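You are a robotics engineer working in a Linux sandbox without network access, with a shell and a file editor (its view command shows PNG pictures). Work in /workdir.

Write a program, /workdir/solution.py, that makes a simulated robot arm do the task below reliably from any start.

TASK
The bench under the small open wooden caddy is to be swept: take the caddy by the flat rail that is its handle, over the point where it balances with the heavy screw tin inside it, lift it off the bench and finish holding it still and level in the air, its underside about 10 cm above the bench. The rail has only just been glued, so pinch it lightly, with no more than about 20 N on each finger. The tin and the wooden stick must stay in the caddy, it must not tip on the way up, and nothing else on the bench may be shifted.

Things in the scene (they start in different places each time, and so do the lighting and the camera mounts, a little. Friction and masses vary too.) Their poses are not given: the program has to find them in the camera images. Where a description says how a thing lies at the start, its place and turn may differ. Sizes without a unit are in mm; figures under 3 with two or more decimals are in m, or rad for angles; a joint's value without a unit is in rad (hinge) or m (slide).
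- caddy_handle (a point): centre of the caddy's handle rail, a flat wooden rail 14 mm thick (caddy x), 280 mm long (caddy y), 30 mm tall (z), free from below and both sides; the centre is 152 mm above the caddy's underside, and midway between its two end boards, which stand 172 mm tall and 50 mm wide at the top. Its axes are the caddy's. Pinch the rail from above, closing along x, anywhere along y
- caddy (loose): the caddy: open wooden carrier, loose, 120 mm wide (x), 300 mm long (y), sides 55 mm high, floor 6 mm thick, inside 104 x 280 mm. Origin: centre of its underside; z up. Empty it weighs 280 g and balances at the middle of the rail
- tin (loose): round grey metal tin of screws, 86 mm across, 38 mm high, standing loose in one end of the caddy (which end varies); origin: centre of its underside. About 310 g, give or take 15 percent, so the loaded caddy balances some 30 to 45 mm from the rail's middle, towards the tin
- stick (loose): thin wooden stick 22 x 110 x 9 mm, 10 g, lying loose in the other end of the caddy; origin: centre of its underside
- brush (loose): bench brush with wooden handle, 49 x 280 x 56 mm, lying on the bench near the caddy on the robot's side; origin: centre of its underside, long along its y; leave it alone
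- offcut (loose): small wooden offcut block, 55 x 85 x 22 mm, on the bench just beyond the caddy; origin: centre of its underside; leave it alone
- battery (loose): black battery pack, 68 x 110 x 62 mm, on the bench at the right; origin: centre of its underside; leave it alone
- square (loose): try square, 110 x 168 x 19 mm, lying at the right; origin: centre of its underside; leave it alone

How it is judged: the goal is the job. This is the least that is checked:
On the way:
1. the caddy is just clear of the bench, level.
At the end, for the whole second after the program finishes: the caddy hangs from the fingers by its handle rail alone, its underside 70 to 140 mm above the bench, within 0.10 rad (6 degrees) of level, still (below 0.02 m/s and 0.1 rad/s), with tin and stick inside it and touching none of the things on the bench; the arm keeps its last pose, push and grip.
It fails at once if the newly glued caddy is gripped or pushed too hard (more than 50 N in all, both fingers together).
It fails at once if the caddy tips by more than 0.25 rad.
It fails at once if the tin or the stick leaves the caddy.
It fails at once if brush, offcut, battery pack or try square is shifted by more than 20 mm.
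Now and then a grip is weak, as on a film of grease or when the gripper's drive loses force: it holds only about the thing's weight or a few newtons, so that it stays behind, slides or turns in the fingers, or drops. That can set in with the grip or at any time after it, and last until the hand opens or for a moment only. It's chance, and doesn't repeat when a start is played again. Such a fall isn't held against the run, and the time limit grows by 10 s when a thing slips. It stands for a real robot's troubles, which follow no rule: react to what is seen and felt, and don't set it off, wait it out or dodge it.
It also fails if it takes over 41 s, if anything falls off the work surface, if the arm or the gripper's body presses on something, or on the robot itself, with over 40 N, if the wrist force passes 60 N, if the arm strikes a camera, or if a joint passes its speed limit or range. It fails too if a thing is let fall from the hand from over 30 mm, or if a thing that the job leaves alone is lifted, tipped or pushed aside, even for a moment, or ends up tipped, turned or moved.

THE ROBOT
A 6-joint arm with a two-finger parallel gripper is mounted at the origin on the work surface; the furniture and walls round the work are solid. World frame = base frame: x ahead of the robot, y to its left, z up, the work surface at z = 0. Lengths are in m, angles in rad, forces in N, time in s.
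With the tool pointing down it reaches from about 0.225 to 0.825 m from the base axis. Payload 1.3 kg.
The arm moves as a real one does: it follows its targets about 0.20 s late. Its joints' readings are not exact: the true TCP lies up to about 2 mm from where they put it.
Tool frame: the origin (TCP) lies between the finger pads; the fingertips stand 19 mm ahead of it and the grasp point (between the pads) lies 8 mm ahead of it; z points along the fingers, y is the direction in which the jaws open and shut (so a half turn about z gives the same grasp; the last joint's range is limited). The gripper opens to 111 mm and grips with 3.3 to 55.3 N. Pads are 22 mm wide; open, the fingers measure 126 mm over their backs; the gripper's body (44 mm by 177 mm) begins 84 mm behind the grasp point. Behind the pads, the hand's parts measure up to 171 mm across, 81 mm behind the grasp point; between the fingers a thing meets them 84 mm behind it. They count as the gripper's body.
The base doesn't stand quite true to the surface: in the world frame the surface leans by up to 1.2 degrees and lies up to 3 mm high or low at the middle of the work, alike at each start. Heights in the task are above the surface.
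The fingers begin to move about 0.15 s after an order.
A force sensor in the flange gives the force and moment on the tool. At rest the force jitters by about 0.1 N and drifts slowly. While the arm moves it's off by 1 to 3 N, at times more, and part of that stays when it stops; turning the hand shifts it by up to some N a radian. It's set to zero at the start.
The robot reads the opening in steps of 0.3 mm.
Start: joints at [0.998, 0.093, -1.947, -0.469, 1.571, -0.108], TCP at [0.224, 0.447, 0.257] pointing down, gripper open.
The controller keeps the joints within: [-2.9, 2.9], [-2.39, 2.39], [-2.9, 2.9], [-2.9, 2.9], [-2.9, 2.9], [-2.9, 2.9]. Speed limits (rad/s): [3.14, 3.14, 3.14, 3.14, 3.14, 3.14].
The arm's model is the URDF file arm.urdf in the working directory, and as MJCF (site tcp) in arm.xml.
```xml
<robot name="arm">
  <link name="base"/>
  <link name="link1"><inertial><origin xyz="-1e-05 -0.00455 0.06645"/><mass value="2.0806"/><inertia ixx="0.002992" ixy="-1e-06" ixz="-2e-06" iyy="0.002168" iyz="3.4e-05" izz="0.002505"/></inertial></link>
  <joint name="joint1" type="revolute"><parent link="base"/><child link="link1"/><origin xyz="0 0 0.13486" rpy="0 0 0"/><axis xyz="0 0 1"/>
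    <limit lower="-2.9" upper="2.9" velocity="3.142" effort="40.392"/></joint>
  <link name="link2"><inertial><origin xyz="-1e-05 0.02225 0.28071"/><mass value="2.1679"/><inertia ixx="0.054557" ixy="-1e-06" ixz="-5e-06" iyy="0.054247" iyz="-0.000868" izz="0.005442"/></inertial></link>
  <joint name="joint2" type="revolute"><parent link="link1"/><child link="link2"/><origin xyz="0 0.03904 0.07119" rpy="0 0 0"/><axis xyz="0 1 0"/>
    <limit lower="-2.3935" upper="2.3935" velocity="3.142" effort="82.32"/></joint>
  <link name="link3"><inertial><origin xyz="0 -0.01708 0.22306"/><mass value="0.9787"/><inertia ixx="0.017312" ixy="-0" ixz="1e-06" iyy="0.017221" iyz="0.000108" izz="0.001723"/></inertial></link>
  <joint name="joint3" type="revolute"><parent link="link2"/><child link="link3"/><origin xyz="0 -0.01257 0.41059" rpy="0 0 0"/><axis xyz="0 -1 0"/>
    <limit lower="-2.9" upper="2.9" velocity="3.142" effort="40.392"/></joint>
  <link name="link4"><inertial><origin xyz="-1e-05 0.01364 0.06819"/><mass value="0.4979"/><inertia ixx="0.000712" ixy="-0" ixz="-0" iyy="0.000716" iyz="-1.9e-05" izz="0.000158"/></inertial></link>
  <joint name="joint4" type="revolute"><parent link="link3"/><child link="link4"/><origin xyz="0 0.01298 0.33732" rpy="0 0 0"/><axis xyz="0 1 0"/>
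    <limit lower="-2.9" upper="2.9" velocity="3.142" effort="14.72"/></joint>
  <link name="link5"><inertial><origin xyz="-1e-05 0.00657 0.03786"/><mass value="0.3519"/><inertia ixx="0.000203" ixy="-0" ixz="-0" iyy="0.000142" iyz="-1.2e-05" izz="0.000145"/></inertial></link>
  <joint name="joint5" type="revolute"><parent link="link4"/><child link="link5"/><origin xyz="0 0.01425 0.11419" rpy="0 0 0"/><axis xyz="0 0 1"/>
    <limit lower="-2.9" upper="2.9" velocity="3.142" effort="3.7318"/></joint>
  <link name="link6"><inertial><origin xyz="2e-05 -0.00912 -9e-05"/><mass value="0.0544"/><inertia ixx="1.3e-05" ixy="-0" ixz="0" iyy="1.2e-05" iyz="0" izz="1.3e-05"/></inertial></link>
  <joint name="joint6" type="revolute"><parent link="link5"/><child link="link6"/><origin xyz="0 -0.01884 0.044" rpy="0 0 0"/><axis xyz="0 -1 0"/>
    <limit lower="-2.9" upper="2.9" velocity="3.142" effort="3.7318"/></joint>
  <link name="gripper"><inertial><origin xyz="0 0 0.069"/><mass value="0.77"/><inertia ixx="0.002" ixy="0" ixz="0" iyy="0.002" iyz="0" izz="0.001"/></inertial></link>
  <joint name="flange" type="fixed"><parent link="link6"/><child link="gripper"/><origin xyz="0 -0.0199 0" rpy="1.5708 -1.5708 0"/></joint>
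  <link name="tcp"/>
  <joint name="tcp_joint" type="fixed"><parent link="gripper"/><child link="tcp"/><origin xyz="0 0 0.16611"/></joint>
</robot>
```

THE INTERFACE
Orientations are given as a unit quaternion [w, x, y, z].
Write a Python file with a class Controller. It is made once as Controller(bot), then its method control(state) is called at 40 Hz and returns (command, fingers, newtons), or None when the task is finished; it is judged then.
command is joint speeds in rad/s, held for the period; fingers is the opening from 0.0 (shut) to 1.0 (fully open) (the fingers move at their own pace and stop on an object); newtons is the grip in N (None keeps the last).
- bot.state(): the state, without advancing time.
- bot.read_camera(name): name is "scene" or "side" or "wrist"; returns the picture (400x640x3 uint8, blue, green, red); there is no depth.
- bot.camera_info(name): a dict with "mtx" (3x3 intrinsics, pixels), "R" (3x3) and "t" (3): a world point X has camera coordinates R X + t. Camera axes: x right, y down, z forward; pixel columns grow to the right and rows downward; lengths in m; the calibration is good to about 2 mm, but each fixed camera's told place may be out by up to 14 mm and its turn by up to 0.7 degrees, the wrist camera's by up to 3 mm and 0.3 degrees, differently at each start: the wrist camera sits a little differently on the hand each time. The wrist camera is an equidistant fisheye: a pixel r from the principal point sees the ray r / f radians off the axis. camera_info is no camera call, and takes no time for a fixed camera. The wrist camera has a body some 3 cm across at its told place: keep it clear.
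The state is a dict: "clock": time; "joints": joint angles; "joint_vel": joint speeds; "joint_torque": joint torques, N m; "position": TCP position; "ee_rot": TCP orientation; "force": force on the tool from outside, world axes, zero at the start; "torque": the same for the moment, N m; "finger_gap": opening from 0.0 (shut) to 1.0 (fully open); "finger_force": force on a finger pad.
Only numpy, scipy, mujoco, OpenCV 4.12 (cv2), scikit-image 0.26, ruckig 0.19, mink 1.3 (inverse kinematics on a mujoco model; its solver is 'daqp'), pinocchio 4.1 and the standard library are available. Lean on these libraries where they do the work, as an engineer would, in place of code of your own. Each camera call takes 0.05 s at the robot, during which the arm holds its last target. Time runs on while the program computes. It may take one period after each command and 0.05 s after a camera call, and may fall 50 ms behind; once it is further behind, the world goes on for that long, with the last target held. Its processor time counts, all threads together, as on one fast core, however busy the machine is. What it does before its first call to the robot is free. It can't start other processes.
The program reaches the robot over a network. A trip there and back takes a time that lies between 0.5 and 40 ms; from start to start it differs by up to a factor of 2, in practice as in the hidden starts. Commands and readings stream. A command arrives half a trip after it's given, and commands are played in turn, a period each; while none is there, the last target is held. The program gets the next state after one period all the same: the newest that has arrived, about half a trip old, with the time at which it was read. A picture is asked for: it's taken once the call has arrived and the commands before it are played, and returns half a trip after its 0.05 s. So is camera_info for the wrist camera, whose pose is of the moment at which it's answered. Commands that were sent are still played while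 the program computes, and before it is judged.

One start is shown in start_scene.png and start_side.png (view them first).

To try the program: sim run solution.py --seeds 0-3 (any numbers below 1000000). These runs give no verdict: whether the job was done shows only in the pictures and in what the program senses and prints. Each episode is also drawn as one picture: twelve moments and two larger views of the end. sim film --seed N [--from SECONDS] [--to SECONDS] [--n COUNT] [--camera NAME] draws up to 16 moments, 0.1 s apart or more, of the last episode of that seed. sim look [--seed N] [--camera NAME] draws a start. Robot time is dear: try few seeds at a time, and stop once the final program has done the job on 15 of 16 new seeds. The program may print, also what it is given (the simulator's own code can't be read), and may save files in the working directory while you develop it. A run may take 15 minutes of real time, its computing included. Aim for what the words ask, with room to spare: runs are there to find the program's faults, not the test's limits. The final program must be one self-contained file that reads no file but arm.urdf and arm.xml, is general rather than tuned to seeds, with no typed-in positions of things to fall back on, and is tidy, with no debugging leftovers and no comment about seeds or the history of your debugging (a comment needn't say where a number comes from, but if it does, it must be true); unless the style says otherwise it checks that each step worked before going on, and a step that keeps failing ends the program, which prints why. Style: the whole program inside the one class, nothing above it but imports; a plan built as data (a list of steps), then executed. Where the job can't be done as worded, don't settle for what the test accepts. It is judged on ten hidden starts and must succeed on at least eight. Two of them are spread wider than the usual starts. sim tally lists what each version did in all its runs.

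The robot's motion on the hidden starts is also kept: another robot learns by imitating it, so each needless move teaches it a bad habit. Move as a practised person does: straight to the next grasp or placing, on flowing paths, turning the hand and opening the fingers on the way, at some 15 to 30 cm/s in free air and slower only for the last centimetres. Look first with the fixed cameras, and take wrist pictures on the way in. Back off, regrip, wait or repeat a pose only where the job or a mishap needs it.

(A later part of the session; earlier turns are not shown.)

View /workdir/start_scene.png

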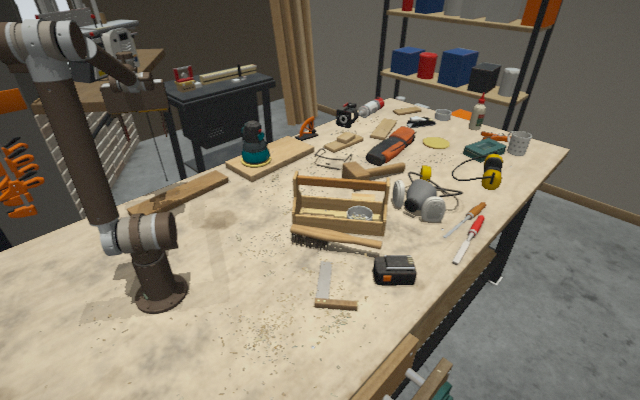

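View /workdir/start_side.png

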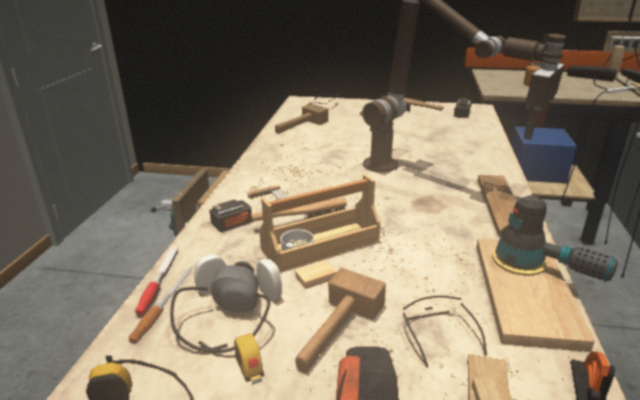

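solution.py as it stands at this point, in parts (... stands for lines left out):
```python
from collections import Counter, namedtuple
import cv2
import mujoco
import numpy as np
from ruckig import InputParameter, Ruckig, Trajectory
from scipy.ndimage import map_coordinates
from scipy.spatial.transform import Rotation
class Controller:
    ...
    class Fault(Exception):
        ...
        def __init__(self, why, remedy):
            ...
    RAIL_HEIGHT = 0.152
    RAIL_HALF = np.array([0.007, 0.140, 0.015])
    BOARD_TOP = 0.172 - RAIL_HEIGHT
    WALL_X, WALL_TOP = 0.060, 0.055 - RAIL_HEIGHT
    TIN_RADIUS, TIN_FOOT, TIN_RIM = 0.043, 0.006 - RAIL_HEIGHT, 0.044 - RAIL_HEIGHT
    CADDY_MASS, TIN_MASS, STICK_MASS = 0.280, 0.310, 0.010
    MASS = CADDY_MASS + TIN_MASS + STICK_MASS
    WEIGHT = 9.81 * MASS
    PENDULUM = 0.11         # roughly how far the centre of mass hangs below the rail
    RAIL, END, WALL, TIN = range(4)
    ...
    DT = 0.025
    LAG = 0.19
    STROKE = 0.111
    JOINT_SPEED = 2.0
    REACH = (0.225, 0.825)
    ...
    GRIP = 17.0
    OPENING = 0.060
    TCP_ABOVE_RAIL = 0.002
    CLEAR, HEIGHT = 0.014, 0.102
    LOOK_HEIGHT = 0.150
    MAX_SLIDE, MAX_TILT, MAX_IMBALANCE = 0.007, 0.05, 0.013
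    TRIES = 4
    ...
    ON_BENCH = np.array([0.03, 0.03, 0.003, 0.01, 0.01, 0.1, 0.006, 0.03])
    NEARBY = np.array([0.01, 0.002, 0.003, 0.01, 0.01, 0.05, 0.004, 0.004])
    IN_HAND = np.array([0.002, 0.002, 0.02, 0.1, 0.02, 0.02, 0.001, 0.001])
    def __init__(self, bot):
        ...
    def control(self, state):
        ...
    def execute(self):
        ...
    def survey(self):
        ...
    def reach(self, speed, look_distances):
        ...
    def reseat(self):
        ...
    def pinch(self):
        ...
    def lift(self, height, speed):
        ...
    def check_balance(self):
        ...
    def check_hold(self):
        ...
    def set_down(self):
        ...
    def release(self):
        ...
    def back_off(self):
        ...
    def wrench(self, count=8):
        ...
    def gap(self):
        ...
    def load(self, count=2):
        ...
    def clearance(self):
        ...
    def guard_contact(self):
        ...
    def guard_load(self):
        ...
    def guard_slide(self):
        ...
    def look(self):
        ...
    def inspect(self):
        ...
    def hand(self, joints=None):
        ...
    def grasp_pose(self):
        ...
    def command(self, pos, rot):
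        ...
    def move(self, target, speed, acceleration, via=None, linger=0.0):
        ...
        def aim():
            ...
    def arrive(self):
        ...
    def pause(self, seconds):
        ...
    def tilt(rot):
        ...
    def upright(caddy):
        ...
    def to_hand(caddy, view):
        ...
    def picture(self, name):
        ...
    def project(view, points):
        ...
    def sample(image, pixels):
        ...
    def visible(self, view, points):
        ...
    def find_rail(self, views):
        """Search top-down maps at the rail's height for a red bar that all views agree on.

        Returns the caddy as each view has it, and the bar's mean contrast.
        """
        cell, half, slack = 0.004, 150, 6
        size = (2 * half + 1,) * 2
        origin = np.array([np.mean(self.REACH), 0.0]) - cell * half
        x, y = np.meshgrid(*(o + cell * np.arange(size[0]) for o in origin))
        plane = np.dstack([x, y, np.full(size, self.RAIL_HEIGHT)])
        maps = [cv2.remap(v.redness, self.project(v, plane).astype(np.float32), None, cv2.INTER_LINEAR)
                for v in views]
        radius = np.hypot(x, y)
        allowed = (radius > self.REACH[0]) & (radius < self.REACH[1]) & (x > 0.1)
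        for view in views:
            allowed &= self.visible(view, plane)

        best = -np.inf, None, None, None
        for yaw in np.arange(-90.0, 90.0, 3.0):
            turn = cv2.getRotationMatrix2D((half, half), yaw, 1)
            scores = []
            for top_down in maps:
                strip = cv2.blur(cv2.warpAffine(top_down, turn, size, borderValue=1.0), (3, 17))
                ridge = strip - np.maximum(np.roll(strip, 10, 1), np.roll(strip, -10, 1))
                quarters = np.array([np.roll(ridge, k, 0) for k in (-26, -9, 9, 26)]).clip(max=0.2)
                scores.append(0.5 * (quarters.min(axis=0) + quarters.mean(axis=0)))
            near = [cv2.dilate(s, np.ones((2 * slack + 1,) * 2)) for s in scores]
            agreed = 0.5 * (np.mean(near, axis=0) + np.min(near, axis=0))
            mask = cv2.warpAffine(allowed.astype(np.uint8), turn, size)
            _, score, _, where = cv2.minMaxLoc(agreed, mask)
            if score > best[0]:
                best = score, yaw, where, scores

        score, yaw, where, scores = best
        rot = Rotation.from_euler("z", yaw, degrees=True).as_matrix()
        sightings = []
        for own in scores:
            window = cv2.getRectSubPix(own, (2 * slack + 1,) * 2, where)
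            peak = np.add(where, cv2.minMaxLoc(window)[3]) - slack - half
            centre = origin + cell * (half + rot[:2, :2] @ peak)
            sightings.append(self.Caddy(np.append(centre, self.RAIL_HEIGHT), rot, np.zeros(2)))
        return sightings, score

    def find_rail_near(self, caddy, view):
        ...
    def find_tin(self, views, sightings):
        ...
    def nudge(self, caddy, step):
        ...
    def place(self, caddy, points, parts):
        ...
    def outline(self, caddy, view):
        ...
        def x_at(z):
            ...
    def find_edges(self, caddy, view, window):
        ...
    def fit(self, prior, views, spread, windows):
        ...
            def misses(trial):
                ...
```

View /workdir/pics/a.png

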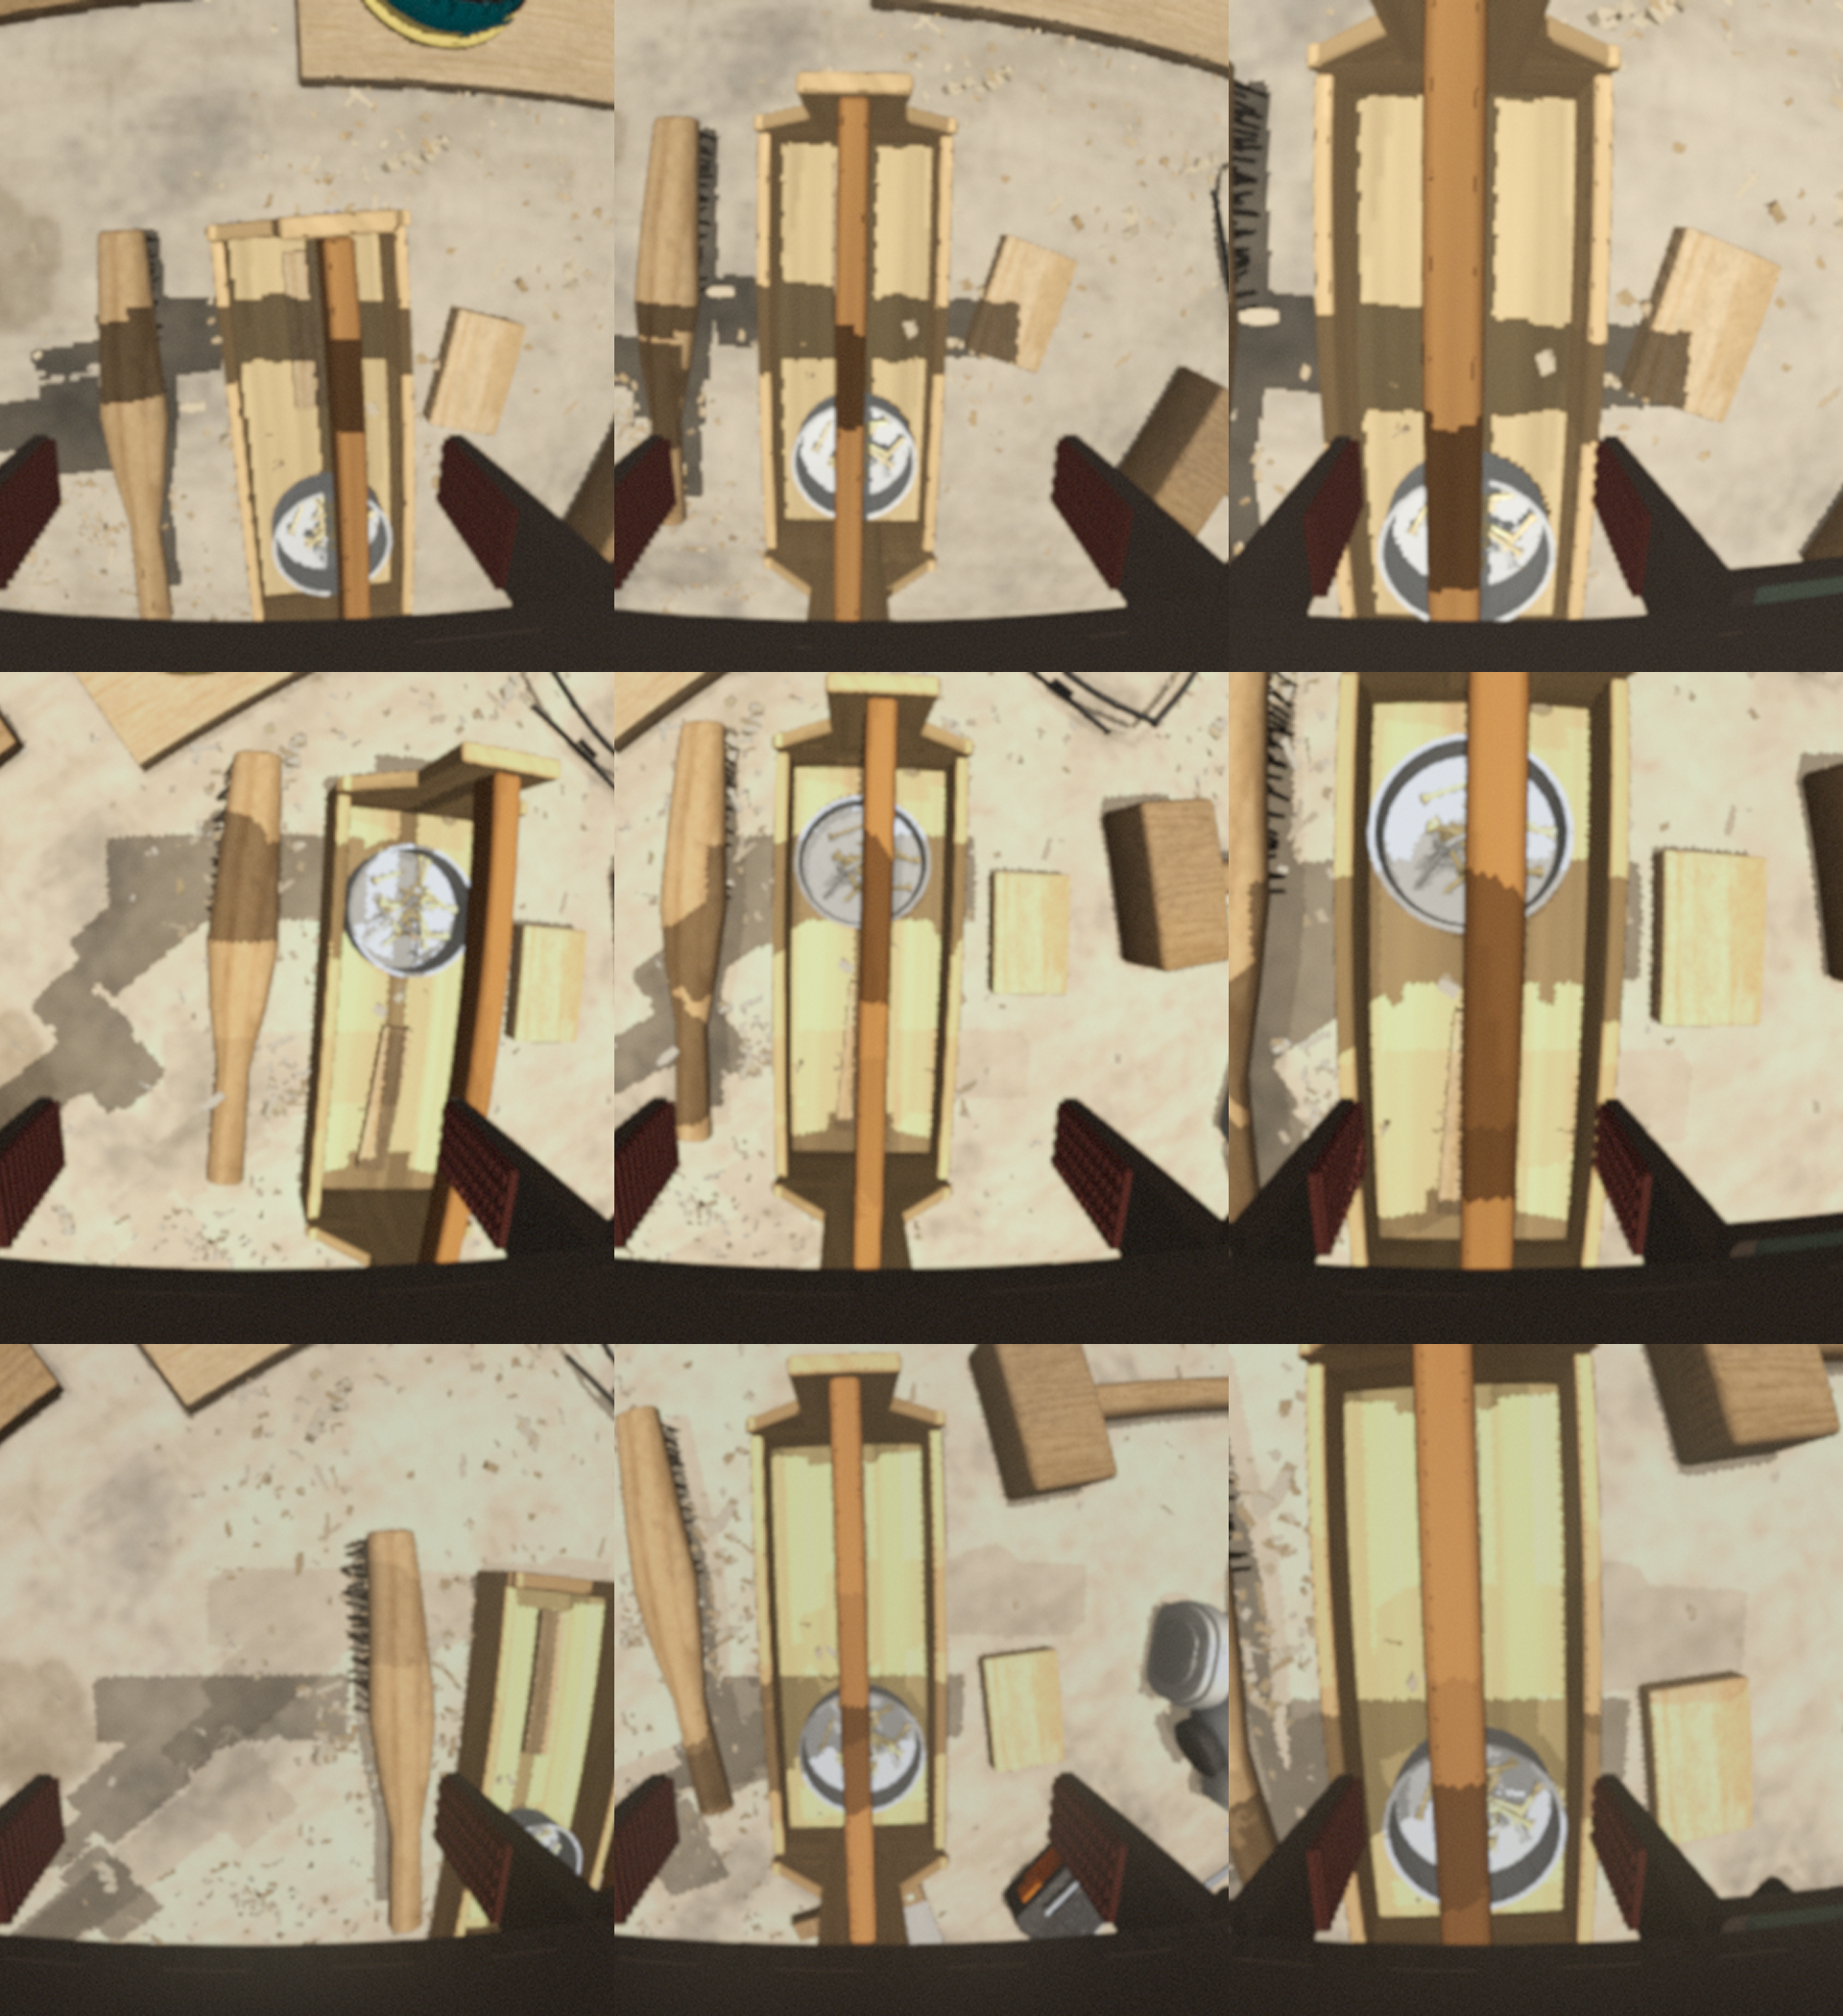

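```bash
cd /workdir; python3 - <<'E'
s=open('solution.py').read()
s=s.replace("turn, size, borderValue=1.0)","turn, size)")
s=s.replace("allowed = (radius > self.REACH[0]) & (radius < self.REACH[1]) & (x > 0.1)","allowed = (radius > self.REACH[0]) & (radius < self.REACH[1])\n        allowed &= np.hypot(x - x.mean(), y) < cell * half - self.RAIL_HALF[1] - 0.02")
open('solution.py','w').write(s)
E
OMP_NUM_THREADS=1 python3 dev/off.py | sed 's/np.float64//g;s/0000000000[0-9]*//g'
```

View /workdir/pics/a.png

```text
0.137 [array([563.1,  88.2, -21. ]), array([575.8,  31.9, -21. ])] [ 0.    -0.049] [(-0.097), (-0.045)] 0.16420292854309082
0.189 [array([518.3,  63.6,   6. ]), array([520. ,  47.7,   6. ])] [ 0.    -0.077] [(-0.085), (-0.073)] 0.1683671474456787
0.122 [array([597.5,  90.9, -12. ]), array([552.3,  51.4, -12. ])] [ 0.    -0.061] [(-0.085), (-0.057)] 0.1608126163482666
0.179 [array([542.6, -12.4,  33. ]), array([513.9,   2.4,  33. ])] [ 0.    -0.081] [(-0.069), (-0.093)] 0.16158103942871094
0.137 [array([574.2, 123.5,  -6. ]), array([555.8, 101.3,  -6. ])] [0.    0.061] [(0.053), (0.069)] 0.15814566612243652
0.158 [array([560. ,  39.3, -33. ]), array([542.4,  26.8, -33. ])] [0.    0.093] [(0.089), (0.097)] 0.15267729759216309
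0.114 [array([600. , -39.7, -36. ]), array([581.5, -85.6, -36. ])] [ 0.    -0.061] [(-0.097), (-0.057)] 0.15233397483825684
0.09 [array([574.6, 105.5,  -3. ]), array([532.3,  63.7,  -3. ])] [ 0.    -0.053] [(-0.085), (-0.049)] 0.1597459316253662
coarse [519.1  55.7 152.    6.    0.    0.    0.  -77. ]
5 0 [518.2  77.7   2.6 -93. ] [ 519.6   77.4  152.     5.9   -0.     0.    -0.1 -111.9] [17  3 26 14] 0.012
5 0.5 [518.9  73.7   0.8 -93. ] [ 524.5   73.8  152.     6.2   -0.     0.     0.2 -112.5] [14  3 26 14] 0.011
5 1 [521.9  70.    0.8 -93. ] [ 529.4   69.5  152.     6.7   -0.     0.     0.3 -112.5] [14  3 24 14] 0.011
6 0 [514.2  45.1   6.  -65. ] [519.3  45.6 152.2   5.1   0.   -0.2   4.4 -77.5] [47  4 44 26] 0.011
6 0.5 [520.8  39.8   6.  -69. ] [524.9  40.3 152.7   5.7   0.   -0.2   4.4 -78.1] [47  4 44 24] 0.011
6 1 [524.4  34.1   6.  -69. ] [530.3  35.  153.    6.3   0.   -0.2   4.4 -78.5] [47  4 44 23] 0.011
7 0 [522.7  48.    4.3 -73. ] [520.5  47.4 152.7   5.4   0.   -0.3   4.5 -80.2] [58  4 48 29] 0.011
8 0 [522.7  48.    4.3 -73. ] [520.1  47.7 152.5   5.6   0.   -0.4   3.9 -81. ] [50  4 40 29] 0.011
9 0 [522.7  48.    4.3 -73. ] [520.1  47.8 153.    5.5   0.1  -0.3   3.7 -81.5] [45  4 36 31] 0.011
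9 0.5 [522.7  48.    4.3 -73. ] [520.3  44.7 151.7   5.5   0.   -0.3   3.9 -78.4] [43  3 38 30] 0.011
9 1 [522.9  46.    4.3 -69. ] [520.   47.2 150.1   5.4   0.   -0.3   3.9 -80.2] [41  4 37 32] 0.011
10 0 [522.1  56.    4.3 -81. ] [519.4  51.5 154.3   5.5  -0.   -0.4   2.7 -84.8] [32  0 27 18] 0.01
coarse [551.2  33.  152.  -33.    0.    0.    0.   93. ]
5 0 [569.   54.9 -33.   73. ] [573.7  54.4 151.7 -34.5   0.    0.2  -3.6  71.7] [20  4 24 20] 0.011
5 0.5 [574.7  51.2 -34.7  73. ] [578.4  49.6 151.9 -34.5   0.    0.2  -3.7  71.8] [18  4 24 20] 0.011
5 1 [578.6  46.2 -34.7  73. ] [582.9  44.7 152.2 -34.5   0.1   0.3  -3.7  71.4] [18  4 24 21] 0.011
6 0 [575.3  55.5 -36.4  65. ] [576.5  53.9 152.3 -34.3  -0.1   0.6  -5.8  71.7] [37  4 24 17] 0.011
6 0.5 [577.3  51.7 -38.2  65. ] [580.6  50.2 152.6 -34.2  -0.1   0.7  -5.4  71.9] [37  4 24 19] 0.011
6 1 [582.3  48.5 -38.2  65. ] [584.8  46.4 152.8 -34.2  -0.1   0.7  -5.4  72. ] [35  4 24 19] 0.011
7 0 [572.   57.7 -34.7  69. ] [575.9  55.7 153.5 -34.1   0.    0.2  -5.1  68.2] [54  4 46 31] 0.011
8 0 [561.7  42.9 -34.7  93. ] [563.3  37.5 153.3 -34.    0.1   0.1  -5.   89.7] [58  0 42 34] 0.011
9 0 [557.2  36.3 -34.7  97. ] [559.6  32.5 154.  -34.2   0.1   0.2  -4.8  95.7] [53  0 37 32] 0.011
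9 0.5 [556.   34.7 -34.7  97. ] [559.2  31.8 152.3 -34.1   0.    0.2  -4.8  96.5] [51  0 37 32] 0.011
9 1 [556.1  34.6 -36.4  97. ] [559.2  32.  151.  -34.1  -0.    0.2  -4.8  96.6] [51  0 36 32] 0.011
10 0 [553.7  31.4 -38.2  97. ] [557.9  30.3 154.1 -34.1   0.1   0.3  -4.5  99. ] [40  0 26 31] 0.011
coarse [590.8 -62.6 152.  -36.    0.    0.    0.  -61. ]
5 0 [585.9 -64.  -37.7 -45. ] [587.9 -65.1 151.  -35.5  -0.1   0.    0.  -45. ] [13  4 10  0] 0.01
5 0.5 [555.8 -27.4 -29.1  93. ] [549.1 -23.2 153.3 -32.3   0.1   0.3  -5.5  84.3] [12  4  9  3] 0.01
5 1 [559.7 -32.7 -29.1  93. ] [553.2 -28.5 153.5 -32.5   0.1   0.3  -3.5  85.8] [12  4  8  4] 0.01
6 0 [583.6 -62.3 -36.  -45. ] [589.3 -65.2 151.6 -34.7  -0.   -0.    0.  -45. ] [17  4 13  0] 0.01
6 0.5 [587.2 -67.5 -36.  -45. ] [592.5 -69.9 151.8 -34.8  -0.    0.    0.  -45. ] [16  4 13  0] 0.01
6 1 [590.9 -72.6 -36.  -45. ] [595.7 -74.6 152.  -34.9  -0.    0.1   0.  -45. ] [16  4 13  0] 0.01
7 0 [588.3 -60.8 -34.3 -81. ] [592.1 -63.5 151.8 -34.1   0.    0.2   4.8 -71.1] [71  4 48 22] 0.012
8 0 [593.2 -64.4 -30.8 -73. ] [592.3 -62.8 151.4 -34.1   0.1   0.4   5.1 -72.4] [61  0 43 21] 0.015
9 0 [593.2 -64.4 -30.8 -73. ] [592.4 -62.6 151.6 -34.    0.1   0.3   4.4 -72.2] [55  0 38 24] 0.011
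9 0.5 [593.2 -64.4 -30.8 -73. ] [592.8 -62.  149.7 -34.1   0.1   0.3   4.7 -71.9] [55  0 38 22] 0.011
9 1 [590.8 -62.6 -37.7 -77. ] [594.1 -60.1 148.2 -34.1   0.1   0.4   4.5 -73.9] [56  0 39 21] 0.011
10 0 [588.3 -60.8 -32.6 -73. ] [591.4 -63.6 151.5 -34.1   0.2   0.4   4.3 -73.8] [39  0 30 21] 0.011
```

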